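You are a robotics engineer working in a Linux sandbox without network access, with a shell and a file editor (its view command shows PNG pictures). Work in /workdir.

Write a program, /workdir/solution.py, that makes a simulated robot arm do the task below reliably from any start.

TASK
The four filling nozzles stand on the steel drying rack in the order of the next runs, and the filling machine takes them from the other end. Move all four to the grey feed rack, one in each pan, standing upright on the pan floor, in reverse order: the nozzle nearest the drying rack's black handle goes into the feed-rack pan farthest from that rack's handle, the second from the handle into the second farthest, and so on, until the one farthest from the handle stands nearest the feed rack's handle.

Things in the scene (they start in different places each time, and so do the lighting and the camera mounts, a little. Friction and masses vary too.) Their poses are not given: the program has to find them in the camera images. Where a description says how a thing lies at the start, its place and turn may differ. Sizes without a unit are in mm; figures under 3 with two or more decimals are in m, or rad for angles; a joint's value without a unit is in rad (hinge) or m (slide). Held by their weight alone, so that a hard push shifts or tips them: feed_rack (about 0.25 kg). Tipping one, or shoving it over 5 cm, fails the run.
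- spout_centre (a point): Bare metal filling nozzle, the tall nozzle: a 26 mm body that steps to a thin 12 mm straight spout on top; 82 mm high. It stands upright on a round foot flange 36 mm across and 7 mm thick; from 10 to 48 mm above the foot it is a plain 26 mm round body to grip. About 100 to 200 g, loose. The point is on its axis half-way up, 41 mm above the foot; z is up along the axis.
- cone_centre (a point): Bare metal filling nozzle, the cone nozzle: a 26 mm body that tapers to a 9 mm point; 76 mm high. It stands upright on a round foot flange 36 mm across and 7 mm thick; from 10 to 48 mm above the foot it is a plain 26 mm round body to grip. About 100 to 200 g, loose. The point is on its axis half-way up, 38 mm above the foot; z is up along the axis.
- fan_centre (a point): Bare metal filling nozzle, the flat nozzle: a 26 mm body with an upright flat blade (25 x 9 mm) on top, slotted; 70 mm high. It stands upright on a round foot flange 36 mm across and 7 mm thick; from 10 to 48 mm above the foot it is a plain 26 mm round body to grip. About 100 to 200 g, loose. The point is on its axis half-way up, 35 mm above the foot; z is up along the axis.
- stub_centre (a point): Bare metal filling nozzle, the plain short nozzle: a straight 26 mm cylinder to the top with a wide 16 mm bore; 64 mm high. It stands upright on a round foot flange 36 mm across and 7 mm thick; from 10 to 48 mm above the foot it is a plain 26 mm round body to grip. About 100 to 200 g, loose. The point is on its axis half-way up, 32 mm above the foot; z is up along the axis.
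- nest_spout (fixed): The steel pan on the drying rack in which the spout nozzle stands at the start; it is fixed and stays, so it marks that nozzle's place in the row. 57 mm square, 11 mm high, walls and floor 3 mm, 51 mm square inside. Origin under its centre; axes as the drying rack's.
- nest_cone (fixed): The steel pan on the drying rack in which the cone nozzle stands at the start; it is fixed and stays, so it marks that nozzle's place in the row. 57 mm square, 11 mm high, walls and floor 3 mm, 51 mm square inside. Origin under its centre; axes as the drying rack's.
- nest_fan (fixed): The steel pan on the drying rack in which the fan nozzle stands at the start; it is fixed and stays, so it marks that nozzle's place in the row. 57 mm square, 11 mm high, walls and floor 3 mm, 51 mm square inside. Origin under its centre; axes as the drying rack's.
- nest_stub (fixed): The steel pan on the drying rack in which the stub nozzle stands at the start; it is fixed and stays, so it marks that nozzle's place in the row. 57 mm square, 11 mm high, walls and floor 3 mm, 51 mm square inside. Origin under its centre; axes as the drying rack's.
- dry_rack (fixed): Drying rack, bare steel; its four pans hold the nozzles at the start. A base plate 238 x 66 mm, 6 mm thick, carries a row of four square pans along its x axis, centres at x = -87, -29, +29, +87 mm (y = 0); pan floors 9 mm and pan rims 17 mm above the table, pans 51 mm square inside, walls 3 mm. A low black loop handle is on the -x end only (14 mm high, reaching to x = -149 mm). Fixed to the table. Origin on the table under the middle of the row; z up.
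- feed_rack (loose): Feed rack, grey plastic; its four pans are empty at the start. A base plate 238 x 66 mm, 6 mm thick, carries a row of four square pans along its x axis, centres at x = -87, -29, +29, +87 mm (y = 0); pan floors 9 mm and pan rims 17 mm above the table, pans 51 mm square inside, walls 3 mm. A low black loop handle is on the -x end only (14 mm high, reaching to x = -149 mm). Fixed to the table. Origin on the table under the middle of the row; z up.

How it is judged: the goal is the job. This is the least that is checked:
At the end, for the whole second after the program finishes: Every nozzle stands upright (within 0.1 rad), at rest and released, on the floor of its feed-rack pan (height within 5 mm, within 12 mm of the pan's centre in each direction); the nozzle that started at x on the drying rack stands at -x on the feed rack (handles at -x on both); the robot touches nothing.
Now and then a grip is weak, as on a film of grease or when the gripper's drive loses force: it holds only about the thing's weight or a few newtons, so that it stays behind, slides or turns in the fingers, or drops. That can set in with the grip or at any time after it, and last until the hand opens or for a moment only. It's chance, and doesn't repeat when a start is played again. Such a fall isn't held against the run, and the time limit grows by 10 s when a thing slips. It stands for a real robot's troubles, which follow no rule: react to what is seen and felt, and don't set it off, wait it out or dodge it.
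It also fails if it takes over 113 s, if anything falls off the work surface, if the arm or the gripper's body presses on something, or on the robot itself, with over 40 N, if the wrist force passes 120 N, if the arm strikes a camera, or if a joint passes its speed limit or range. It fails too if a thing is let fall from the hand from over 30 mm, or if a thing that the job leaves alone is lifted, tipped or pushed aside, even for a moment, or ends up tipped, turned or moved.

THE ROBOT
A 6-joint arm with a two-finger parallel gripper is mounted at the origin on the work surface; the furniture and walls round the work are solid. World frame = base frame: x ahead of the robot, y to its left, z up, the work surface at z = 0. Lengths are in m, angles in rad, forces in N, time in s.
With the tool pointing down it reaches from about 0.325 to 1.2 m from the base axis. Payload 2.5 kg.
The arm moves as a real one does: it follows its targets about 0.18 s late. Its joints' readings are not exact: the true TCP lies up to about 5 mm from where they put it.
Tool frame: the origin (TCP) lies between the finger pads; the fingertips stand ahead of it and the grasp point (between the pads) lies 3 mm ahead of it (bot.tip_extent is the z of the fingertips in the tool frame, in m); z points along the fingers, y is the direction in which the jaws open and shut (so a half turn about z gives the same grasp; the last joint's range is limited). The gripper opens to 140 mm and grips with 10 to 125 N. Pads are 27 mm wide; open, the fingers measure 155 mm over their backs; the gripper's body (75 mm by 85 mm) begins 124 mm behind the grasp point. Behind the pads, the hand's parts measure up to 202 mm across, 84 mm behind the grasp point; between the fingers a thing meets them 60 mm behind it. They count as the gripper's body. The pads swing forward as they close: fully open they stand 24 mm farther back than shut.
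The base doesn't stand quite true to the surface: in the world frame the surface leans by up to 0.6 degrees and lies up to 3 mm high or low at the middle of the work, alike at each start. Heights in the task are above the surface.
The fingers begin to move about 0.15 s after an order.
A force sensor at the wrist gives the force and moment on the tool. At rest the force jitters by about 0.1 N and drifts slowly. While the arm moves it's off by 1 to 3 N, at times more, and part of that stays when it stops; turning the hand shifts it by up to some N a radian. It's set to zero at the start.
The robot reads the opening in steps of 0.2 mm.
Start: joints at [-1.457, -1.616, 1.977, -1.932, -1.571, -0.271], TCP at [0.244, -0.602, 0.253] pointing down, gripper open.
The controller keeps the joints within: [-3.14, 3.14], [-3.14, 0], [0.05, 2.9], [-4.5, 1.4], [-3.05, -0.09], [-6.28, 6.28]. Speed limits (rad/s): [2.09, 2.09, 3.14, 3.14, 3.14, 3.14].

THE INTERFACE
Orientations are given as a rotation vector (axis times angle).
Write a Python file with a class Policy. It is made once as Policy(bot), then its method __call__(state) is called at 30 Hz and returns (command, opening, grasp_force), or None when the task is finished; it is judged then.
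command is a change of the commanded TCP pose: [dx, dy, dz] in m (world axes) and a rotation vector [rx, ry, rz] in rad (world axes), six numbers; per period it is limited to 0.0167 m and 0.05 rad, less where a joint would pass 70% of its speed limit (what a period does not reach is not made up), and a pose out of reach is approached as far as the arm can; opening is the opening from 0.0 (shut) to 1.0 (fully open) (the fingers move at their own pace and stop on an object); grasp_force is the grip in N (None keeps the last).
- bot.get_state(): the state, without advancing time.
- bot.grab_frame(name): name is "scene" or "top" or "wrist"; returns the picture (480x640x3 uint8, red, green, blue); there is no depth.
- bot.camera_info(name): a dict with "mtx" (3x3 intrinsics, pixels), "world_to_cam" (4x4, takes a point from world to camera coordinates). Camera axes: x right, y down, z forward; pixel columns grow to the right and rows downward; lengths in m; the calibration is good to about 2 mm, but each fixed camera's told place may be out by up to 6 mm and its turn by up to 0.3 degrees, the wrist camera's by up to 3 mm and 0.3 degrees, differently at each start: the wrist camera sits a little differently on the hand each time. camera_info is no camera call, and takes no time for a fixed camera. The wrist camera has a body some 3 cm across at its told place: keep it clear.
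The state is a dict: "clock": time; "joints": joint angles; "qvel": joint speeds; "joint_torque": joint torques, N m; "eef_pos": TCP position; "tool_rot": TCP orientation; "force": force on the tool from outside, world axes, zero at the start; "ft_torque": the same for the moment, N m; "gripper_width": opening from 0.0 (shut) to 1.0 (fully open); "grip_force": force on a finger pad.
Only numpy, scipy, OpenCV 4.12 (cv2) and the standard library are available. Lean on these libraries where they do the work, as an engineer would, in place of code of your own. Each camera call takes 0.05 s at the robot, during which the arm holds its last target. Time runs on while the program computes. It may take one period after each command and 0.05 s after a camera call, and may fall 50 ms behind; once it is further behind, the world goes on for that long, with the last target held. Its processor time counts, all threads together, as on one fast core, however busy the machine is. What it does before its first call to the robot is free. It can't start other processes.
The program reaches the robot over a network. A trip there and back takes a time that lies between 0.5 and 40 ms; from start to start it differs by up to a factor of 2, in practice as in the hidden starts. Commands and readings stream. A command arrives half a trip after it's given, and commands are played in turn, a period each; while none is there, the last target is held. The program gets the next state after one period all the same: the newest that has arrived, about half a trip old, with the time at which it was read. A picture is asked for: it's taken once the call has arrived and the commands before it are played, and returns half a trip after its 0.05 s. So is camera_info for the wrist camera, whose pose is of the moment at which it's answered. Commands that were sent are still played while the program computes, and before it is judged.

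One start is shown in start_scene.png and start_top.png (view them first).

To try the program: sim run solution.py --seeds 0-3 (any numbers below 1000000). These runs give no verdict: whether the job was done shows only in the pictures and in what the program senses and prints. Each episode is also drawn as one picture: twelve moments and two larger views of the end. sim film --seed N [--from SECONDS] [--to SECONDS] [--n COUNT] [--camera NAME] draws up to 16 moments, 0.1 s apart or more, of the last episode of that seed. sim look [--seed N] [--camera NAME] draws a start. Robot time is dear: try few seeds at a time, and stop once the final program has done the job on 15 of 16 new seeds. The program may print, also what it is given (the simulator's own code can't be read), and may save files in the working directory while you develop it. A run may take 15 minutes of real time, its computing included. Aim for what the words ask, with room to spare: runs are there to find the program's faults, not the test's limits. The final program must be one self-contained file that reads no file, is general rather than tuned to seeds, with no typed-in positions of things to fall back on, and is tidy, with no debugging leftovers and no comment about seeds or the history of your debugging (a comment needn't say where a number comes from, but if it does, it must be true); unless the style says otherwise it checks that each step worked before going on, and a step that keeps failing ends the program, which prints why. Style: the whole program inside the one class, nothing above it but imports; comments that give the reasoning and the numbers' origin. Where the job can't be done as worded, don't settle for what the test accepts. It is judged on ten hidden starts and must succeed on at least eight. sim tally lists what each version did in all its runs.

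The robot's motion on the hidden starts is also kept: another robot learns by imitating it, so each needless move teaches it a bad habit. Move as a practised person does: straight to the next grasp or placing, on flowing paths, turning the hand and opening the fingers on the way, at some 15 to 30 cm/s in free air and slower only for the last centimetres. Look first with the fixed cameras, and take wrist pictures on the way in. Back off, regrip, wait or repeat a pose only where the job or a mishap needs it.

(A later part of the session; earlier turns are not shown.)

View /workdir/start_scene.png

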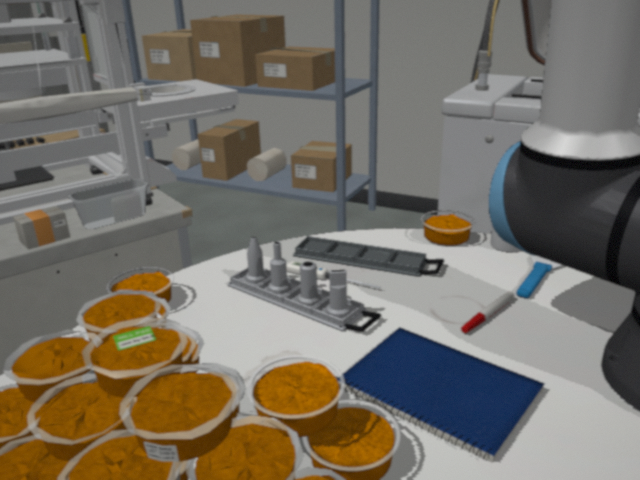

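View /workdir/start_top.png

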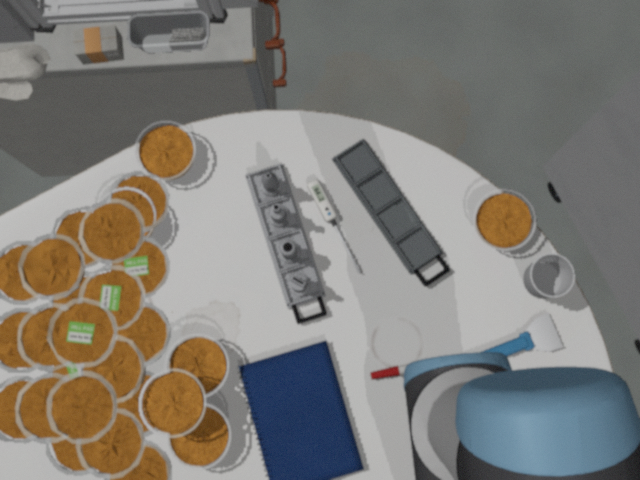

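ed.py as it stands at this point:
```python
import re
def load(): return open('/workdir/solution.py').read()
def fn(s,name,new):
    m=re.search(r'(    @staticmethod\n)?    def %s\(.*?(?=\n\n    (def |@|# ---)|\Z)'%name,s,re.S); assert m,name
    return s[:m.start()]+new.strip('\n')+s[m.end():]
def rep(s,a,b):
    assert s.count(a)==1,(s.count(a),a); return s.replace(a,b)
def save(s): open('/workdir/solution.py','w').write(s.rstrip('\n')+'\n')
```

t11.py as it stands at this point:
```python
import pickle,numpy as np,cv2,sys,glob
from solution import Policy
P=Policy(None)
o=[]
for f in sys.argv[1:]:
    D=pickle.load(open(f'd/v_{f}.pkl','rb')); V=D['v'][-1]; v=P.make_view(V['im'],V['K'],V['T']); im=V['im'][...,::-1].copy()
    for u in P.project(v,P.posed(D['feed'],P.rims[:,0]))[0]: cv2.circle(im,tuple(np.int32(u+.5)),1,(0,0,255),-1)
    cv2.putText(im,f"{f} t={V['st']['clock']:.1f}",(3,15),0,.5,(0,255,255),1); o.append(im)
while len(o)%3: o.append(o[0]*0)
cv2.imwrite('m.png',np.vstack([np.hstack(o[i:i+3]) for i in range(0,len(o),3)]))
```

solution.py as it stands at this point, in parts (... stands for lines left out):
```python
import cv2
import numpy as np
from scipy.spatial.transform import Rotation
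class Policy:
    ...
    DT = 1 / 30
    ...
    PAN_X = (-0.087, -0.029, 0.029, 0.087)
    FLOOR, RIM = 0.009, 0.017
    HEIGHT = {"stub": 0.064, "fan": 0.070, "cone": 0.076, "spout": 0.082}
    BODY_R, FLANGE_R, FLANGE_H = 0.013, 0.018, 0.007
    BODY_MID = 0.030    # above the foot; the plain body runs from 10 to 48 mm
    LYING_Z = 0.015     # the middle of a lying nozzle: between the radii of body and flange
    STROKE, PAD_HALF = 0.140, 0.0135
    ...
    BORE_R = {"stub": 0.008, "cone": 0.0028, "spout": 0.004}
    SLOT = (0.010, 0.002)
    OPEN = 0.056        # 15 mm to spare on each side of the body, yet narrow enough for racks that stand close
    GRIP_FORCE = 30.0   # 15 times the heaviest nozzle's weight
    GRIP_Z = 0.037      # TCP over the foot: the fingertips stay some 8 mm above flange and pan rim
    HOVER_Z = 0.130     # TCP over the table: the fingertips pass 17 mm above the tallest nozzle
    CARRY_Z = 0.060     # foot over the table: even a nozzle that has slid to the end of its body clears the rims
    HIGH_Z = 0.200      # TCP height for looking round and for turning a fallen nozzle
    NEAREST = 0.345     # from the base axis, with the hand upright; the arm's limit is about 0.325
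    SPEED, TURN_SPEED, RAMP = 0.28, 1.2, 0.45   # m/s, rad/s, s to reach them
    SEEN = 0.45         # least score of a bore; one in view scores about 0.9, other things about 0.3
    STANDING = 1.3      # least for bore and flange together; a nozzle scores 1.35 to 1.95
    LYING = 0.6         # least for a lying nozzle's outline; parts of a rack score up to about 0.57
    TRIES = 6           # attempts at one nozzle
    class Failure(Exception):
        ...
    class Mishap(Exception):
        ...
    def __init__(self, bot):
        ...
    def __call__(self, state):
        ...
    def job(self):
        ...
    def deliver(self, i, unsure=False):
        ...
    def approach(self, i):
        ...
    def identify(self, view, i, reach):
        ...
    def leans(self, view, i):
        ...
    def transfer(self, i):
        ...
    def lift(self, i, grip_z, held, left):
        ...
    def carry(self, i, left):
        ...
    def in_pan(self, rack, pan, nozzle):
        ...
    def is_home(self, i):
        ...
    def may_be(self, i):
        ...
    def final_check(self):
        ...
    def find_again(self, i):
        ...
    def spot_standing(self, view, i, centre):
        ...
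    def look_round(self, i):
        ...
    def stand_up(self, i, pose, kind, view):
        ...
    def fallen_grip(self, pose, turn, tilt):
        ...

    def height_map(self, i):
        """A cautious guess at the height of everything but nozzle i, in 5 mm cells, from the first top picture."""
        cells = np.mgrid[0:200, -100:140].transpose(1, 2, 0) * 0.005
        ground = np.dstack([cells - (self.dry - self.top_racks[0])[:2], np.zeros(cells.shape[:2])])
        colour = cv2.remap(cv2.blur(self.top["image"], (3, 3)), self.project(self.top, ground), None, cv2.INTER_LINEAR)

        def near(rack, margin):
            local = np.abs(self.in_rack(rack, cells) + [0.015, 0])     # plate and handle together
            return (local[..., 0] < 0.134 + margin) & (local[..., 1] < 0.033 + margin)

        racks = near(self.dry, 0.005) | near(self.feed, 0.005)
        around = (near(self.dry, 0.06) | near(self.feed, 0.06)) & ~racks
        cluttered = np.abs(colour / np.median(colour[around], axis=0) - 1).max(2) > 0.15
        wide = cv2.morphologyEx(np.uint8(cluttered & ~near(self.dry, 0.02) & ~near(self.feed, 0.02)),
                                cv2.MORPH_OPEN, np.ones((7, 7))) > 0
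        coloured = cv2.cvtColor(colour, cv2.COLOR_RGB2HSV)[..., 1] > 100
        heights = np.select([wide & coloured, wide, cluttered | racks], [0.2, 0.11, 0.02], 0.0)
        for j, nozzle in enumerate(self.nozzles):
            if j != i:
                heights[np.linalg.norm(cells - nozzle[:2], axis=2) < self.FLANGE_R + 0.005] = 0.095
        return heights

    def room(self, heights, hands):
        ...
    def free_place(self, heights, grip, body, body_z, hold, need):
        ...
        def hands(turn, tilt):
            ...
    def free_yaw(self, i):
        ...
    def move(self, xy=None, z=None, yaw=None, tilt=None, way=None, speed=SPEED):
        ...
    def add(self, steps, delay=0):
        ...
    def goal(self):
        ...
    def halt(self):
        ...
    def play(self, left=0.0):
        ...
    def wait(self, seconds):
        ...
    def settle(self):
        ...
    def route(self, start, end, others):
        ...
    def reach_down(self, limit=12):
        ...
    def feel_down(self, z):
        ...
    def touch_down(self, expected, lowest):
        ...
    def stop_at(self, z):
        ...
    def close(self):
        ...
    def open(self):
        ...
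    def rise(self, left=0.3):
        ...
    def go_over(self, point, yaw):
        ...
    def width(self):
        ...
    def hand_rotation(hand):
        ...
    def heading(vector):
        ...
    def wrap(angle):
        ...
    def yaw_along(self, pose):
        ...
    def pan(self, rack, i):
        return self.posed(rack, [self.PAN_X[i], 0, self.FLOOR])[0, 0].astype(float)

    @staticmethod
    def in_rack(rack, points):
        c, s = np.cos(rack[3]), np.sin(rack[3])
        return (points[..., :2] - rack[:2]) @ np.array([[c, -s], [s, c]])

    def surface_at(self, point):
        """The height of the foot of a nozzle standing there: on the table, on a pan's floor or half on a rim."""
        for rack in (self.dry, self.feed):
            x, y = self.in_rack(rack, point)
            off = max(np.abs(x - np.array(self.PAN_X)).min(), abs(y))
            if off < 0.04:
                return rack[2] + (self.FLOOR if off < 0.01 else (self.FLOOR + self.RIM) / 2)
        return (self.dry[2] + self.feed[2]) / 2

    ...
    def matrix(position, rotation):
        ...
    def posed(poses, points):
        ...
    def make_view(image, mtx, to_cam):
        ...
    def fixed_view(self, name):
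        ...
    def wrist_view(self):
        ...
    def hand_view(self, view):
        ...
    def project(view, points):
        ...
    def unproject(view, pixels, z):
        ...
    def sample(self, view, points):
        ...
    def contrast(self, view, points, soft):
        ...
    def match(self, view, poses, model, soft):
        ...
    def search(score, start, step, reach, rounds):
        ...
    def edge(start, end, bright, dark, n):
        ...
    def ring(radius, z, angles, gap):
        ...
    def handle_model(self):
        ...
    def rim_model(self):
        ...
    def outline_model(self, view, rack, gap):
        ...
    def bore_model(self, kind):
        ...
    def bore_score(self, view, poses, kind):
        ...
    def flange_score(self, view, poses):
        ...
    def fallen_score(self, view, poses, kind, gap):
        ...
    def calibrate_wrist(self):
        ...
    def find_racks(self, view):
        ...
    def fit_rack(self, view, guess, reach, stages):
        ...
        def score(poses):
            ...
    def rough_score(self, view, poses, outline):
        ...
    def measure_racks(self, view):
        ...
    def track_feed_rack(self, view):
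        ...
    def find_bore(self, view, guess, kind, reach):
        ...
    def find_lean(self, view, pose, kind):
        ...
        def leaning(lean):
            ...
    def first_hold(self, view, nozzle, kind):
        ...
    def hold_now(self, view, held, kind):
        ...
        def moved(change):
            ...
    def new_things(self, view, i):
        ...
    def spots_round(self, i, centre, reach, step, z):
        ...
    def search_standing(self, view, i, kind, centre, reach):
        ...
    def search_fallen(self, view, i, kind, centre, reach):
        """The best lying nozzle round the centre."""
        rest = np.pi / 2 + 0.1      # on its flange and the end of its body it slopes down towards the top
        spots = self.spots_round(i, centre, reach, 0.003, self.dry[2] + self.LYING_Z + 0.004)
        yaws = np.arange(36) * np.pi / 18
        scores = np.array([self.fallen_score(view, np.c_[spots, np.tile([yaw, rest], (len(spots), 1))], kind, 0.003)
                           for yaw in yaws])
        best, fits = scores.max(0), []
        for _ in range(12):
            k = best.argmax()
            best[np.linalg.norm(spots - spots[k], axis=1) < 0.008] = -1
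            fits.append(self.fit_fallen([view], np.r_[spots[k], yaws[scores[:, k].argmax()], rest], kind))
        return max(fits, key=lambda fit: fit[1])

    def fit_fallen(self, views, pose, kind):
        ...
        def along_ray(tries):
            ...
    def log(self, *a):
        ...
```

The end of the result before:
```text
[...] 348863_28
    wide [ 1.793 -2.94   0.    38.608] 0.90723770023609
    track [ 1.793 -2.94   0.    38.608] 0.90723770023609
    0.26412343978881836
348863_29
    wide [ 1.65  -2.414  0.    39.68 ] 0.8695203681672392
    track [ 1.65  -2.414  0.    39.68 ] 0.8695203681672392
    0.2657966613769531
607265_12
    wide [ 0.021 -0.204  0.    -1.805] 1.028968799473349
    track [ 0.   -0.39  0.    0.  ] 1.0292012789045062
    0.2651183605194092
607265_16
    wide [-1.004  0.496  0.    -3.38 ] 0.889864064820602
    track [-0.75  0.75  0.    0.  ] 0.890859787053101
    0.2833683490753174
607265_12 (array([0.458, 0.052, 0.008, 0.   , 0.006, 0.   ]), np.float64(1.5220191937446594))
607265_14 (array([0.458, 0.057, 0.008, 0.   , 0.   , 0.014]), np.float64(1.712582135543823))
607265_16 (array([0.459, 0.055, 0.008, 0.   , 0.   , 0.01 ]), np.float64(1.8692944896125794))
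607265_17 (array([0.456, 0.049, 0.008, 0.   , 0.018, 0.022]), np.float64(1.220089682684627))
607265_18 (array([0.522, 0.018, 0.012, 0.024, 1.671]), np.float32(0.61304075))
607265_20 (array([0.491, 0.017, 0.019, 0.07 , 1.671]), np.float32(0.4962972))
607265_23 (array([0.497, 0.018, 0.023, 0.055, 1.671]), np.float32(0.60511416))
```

```bash
cd /workdir; cat > e6.py <<'E'
from ed import *
s=load()
s=rep(s,'''        spots = self.spots_round(i, centre, reach, 0.003, self.dry[2] + self.LYING_Z + 0.004)
''','''        spots = self.spots_round(i, centre, reach, 0.003, self.dry[2] + self.LYING_Z + 0.003)
        spots[self.near(self.dry, spots, 0) | self.near(self.feed, spots, 0), 2] = self.dry[2] + self.RIM + self.BODY_R
''')
s=rep(s,'''
        def near(rack, margin):
            local = np.abs(self.in_rack(rack, cells) + [0.015, 0])     # plate and handle together
            return (local[..., 0] < 0.134 + margin) & (local[..., 1] < 0.033 + margin)

        racks = near(self.dry, 0.005) | near(self.feed, 0.005)
        around = (near(self.dry, 0.06) | near(self.feed, 0.06)) & ~racks
''','''        racks = self.on_racks(cells, 0.005)
        around = self.on_racks(cells, 0.06) & ~racks
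''')
s=rep(s,'''np.uint8(cluttered & ~near(self.dry, 0.02) & ~near(self.feed, 0.02)),
                                cv2.MORPH_OPEN''','''np.uint8(cluttered & ~self.on_racks(cells, 0.02)), cv2.MORPH_OPEN''')
s=rep(s,"self.near(self.dry, spots, 0) | self.near(self.feed, spots, 0)","self.on_racks(spots, 0)")
s=rep(s,'''    def surface_at(''','''    def on_racks(self, points, margin):
        """Which points are within `margin` of either rack: from x = -149 to 119 mm with its handle, 66 mm wide."""
        return np.any([(np.abs(self.in_rack(rack, points) + [0.015, 0]) < np.add([0.134, 0.033], margin)).all(-1)
                       for rack in (self.dry, self.feed)], 0)

    def surface_at(''')
save(s)
E
python3 e6.py; . ./mk.sh; F='[0-9] \(lean\|grip\|hold\|calib\|racks\|final\|identify\|track\|wide\) '; mk 3 22 4 29; sim run dev.py --seeds 9-10 | grep -v "$F" | cut -c1-250; mk 2 14 8 34; sim run dev.py --seeds 13-14 | grep -v "$F"| cut -c1-250
```

```text
seed 9: ran (25.47 s, 0.76 s of it while the program computed)
  peaks (forces smoothed over 0.04 s; joint_speed as a share of its limit): {'wrist_N': 20.36, 'joint_speed': 0.38}
  printed:
    id 685529
    3.05 measure [-0.0066 -0.0066  0.      0.    ] [ 0.5046  0.0968 -0.0047  0.5331] 0.8942011850790904 [ 0.4516  0.2911 -0.002   0.573 ] 0.6282668269341269
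    8.03 touch -0.0010115742013854997 13.818418673988814
    13.2 touch 0.004968849430029343 6.0365873057963455
    13.2 s, nozzle 4 from the handle: it slipped out of the fingers
    13.77 standing [ 0.3992  0.2288 -0.0033  0.      0.1377  0.0657] 1.424927786813528 cone
    15.1 parallax -0.016093887
    17.6 new [(array([0.402, 0.223, 0.015]), 0.24), (array([0.311, 0.256, 0.015]), 0.15), (array([0.176, 0.126, 0.015]), 0.31), (array([0.228, 0.097, 0.015]), 0.14), (array([0.143, 0.042, 0.015]), 0.38), (array([0.108, 0.178, 0.015]), 0.12), (array([
    19.93 standing [ 0.3993  0.2283 -0.0033  0.      0.1813  0.108 ] 0.9013429845083891 cone
    19.93 fallen [0.402 0.223 0.015] [0.382  0.2262 0.0117 3.09   1.6708] 0.48212683 cone
    21.22 standing [ 0.2819  0.1901 -0.0033  0.      0.      0.0076] 0 cone
    21.22 fallen [0.3106 0.2562 0.015 ] [0.3304 0.2649 0.0183 0.6697 1.6708] 0.44698748 cone
    22.57 standing [ 0.2182  0.1668 -0.0033  0.      0.1377 -0.0941] 0 cone
    22.57 fallen [0.2279 0.0967 0.015 ] [0.2521 0.1282 0.0256 5.08   1.6708] 0.3268299 cone
    23.89 standing [ 0.3998  0.2274 -0.0033  0.      0.1737  0.1017] 1.0263388371864857 cone
    23.89 fallen [0.3916 0.2384 0.0097] [0.3866 0.2257 0.0117 2.972  1.6708] 0.45923603 cone
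    Stopped: nozzle 4 from the handle fell and cannot be found
    /workdir/d/r_685529.pkl
seed 10: ran (39.33 s, 0.69 s of it while the program computed)
  peaks (forces smoothed over 0.04 s; joint_speed as a share of its limit): {'wrist_N': 26.97, 'joint_speed': 0.39}
  printed:
    id 051958
    3.4 measure [-0.0009 -0.0034  0.      0.    ] [ 0.4806  0.1983 -0.0045  0.3208] 0.9437089011532623 [ 0.5176  0.0759 -0.0054  0.5544] 0.7806379109194939
    8.18 touch -0.002416904272438805 6.805416508143114
    13.0 touch 0.0054948331583033055 5.998129395216321
    13.0 s, nozzle 4 from the handle: it slipped out of the fingers
    13.56 standing [ 0.4623  0.0551  0.0081  0.      0.036  -0.036 ] 1.7445014598781388 cone
    14.97 parallax 0.05348152
    17.01 new [(array([0.467, 0.059, 0.015]), 0.17), (array([ 0.46 , -0.092,  0.015]), 0.25), (array([ 0.253, -0.046,  0.015]), 0.17), (array([ 0.271, -0.106,  0.015]), 0.16), (array([0.175, 0.112, 0.015]), 0.29), (array([0.143, 0.032, 0.015]), 0.37)
    18.88 standing [0.4631 0.0553 0.0081 0.     0.     0.0063] 1.7372439366340637 cone
    19.98 parallax 0.92024034
    25.93 touch -0.0036167141042033613 8.48836060211982
    31.47 touch -0.001138197318615905 11.566879483990226
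    36.92 touch 0.0001516383366135035 18.999830233756136
    All four nozzles stand in the feed rack.
    /workdir/d/r_051958.pkl
seed 9 drawn, picture: /workdir/pics/film_34_9.png
seed 10 drawn, picture: /workdir/pics/film_34_10.png
2 run
seed 13: ran (35.61 s, 1.22 s of it while the program computed)
  peaks (forces smoothed over 0.04 s; joint_speed as a share of its limit): {'wrist_N': 30.79, 'joint_speed': 0.35}
  printed:
    id 909562
    3.18 measure [-0.005  -0.0075  0.      0.    ] [ 0.5142  0.1235 -0.0049  0.3782] 0.8257848803584625 [ 0.4689  0.2331 -0.0053  0.2974] 0.8302201049855469
    7.83 touch -0.0014517674231346658 14.27288385595879
    13.17 touch 0.0028249471047582866 22.43013362109879
    18.4 touch 5.0275262241224195e-05 15.22188739734451
    22.9 s, nozzle 3 from the handle: it slipped out of the fingers
    24.14 standing [ 0.4001  0.1842  0.0079  0.3146  0.0013 -0.1143] 0 fan
    26.82 new [(array([0.468, 0.168, 0.015]), 0.17), (array([0.359, 0.014, 0.015]), 0.09), (array([0.17 , 0.215, 0.015]), 0.26), (array([0.156, 0.138, 0.015]), 0.29), (array([0.201, 0.096, 0.015]), 0.1), (array([ 0.468, -0.107,  0.015]), 0.14), (arra
    28.93 standing [ 0.4517  0.2243  0.0079  0.3146 -0.108  -0.216 ] 0 fan
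    28.93 fallen [0.4677 0.168  0.015 ] [0.4682 0.1803 0.014  1.7788 1.6708] 0.548776 fan
    30.93 standing [ 0.18    0.1937 -0.0051  0.8378  0.1917  0.0783] 0 fan
    30.93 fallen [0.1695 0.2149 0.015 ] [0.1853 0.1939 0.0157 3.5761 1.6708] 0.43425885 fan
    32.6 standing [ 0.1735  0.1542 -0.0051  0.4189 -0.0243  0.    ] 0 fan
    32.6 fallen [0.2014 0.0958 0.015 ] [0.2267 0.0986 0.016  1.4754 1.6708] 0.38967484 fan
    34.05 standing [ 0.4386  0.2999 -0.0051 -0.2571  0.1967 -0.072 ] 0 fan
    34.05 fallen [0.4517 0.2171 0.0079] [0.4695 0.1826 0.0238 1.7988 1.6708] 0.5568187 fan
    Stopped: nozzle 3 from the handle fell and cannot be found
    /workdir/d/r_909562.pkl
seed 14: ran (36.73 s, 0.28 s of it while the program computed)
  peaks (forces smoothed over 0.04 s; joint_speed as a share of its limit): {'wrist_N': 22.05, 'joint_speed': 0.41}
  printed:
    id 529070
    3.67 measure [ 0.     -0.0075  0.      0.    ] [ 0.4648  0.2845 -0.0047  0.5714] 0.587734587899604 [ 0.5037  0.1056 -0.0059  0.546 ] 0.9604895343669053
    8.43 touch -0.002321212573903768 9.854852840955337
    14.47 touch 0.0013640375445969008 12.187572968546771
    20.27 touch -0.0011206708129885834 13.790390186673541
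    25.88 touch -0.0019836553045695787 4.4921543165618125
    25.9 s, nozzle 3 from the handle: it slipped out of the fingers
    26.45 standing [ 0.4858  0.1236 -0.0053  0.     -0.18   -0.0859] 1.4675947103512872 cone
    27.84 parallax 0.64485115
    34.31 touch -0.004188798272075439 6.877796107557873
    All four nozzles stand in the feed rack.
    /workdir/d/r_529070.pkl
seed 13 drawn, picture: /workdir/pics/film_36_13.png
seed 14 drawn, picture: /workdir/pics/film_36_14.png
2 run
```

```bash
cd /workdir; python3 t11.py 685529_{12,13,15} 051958_{12,13,15} 909562_{22,24,27}
```

View /workdir/m.png

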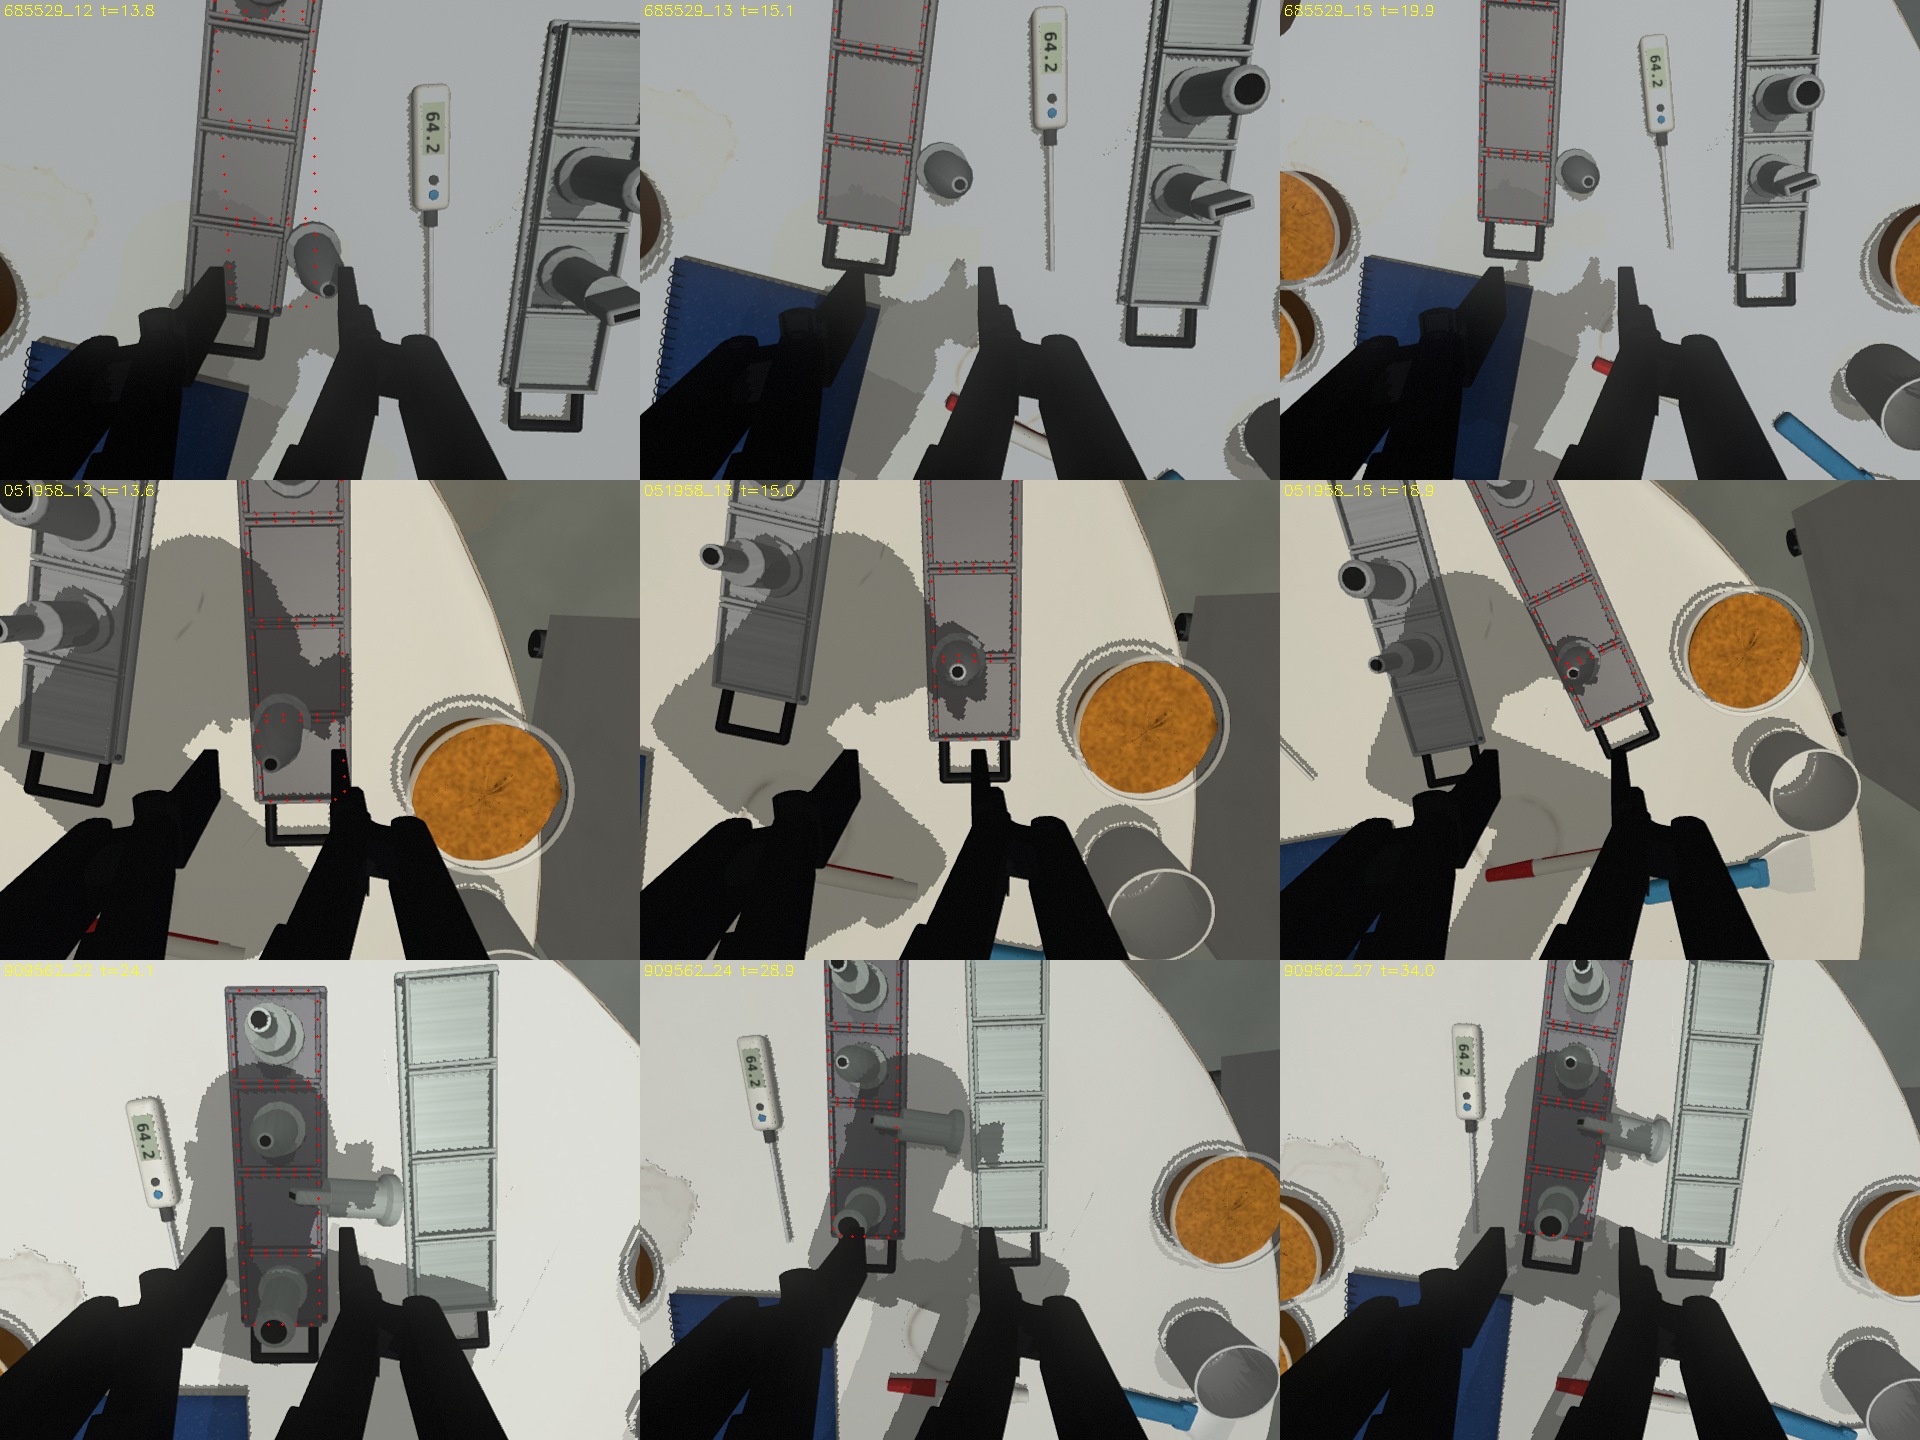

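```bash
cd /workdir; cat > t13.py <<'E'
import pickle,numpy as np,cv2,sys,glob,time
from solution import Policy
np.set_printoptions(precision=2,suppress=True,linewidth=220)
P=Policy(None); P.knocked=True
def L(f):
    D=pickle.load(open(f'd/v_{f}.pkl','rb')); V=D['v'][-1]; P.dry,P.feed,P.nozzles,P.kinds=D['dry'],D['feed'],D['noz'],D['kinds']; return P.make_view(V['im'],V['K'],V['T'])
pos=[('145135_14',0,'spout',(.515,.147)),('145135_09',0,'spout',(.515,.147)),('035429_20',3,'cone',(.355,.29)),('035429_18',3,'cone',(.355,.29)),('607265_18',3,'cone',(.51,.018)),('607265_20',3,'cone',(.5,.018)),('607265_23',3,'cone',(.5,.018)),('909562_22',2,'fan',(.468,.18)),('909562_24',2,'fan',(.468,.18)),('909562_27',2,'fan',(.468,.18))]
neg=[('607265_14',3,'cone',(.47,-.07)),('607265_16',3,'cone',(.42,.02)),('607265_23',3,'cone',(.41,.02)),('685529_15',3,'cone',(.4,.223)),('685529_16',3,'cone',(.31,.256)),('685529_15',3,'fan',(.45,.29)),('909562_24',2,'fan',(.5,.12)),('909562_24',2,'stub',(.44,.1)),('909562_27',2,'stub',(.47,.3)),('607265_14',3,'stub',(.52,.08)),('145135_14',0,'stub',(.48,.06)),('145135_14',0,'fan',(.42,.2))]
base=P.contrast; fs=P.fallen_score
for name,soft,k in (('now',.2,-1),('soft',.1,-1),('u0',.15,0),('u.5',.15,.5),('u.5s',.25,.5),('u.8',.15,.8)):
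    def cc(view,pts,s):
        c=base(view,pts,soft); n=c.shape[1]-14
        d=c.copy(); m=np.r_[0:n,n+6:n+14]; d[:,m]=np.maximum(c[:,m],-k*c[:,m]); return d
    P.contrast=cc; r=[]
    for S in (pos,neg):
        r.append(np.array([P.search_fallen(L(f),i,kd,np.array([*c,0]),.035)[1] for f,i,kd,c in S]))
    print(name,r[0],r[1], 'auc',(r[0][:,None]>r[1]).mean().round(2))
E
python3 t13.py
```

```text
now [0.74 0.76 0.62 0.53 0.63 0.56 0.59 0.64 0.56 0.54] [0.43 0.56 0.52 0.48 0.43 0.51 0.51 0.52 0.48 0.57 0.56 0.56] auc 0.89
soft [0.79 0.85 0.74 0.75 0.73 0.69 0.74 0.75 0.72 0.68] [0.54 0.63 0.61 0.55 0.52 0.55 0.64 0.62 0.6  0.6  0.61 0.59] auc 1.0
u0 [0.79 0.8  0.76 0.75 0.69 0.69 0.67 0.71 0.71 0.66] [0.52 0.64 0.63 0.55 0.6  0.54 0.57 0.59 0.54 0.6  0.59 0.63] auc 1.0
u.5 [0.83 0.83 0.81 0.77 0.71 0.73 0.68 0.74 0.79 0.67] [0.56 0.68 0.69 0.58 0.63 0.54 0.57 0.66 0.54 0.61 0.59 0.63] auc 0.98
u.5s [0.75 0.78 0.67 0.64 0.62 0.5  0.57 0.63 0.63 0.54] [0.46 0.6  0.63 0.48 0.57 0.49 0.55 0.58 0.44 0.56 0.55 0.59] auc 0.82
u.8 [0.86 0.86 0.84 0.78 0.74 0.77 0.69 0.76 0.84 0.7 ] [0.6  0.71 0.73 0.61 0.67 0.54 0.61 0.68 0.6  0.62 0.61 0.68] auc 0.97
```

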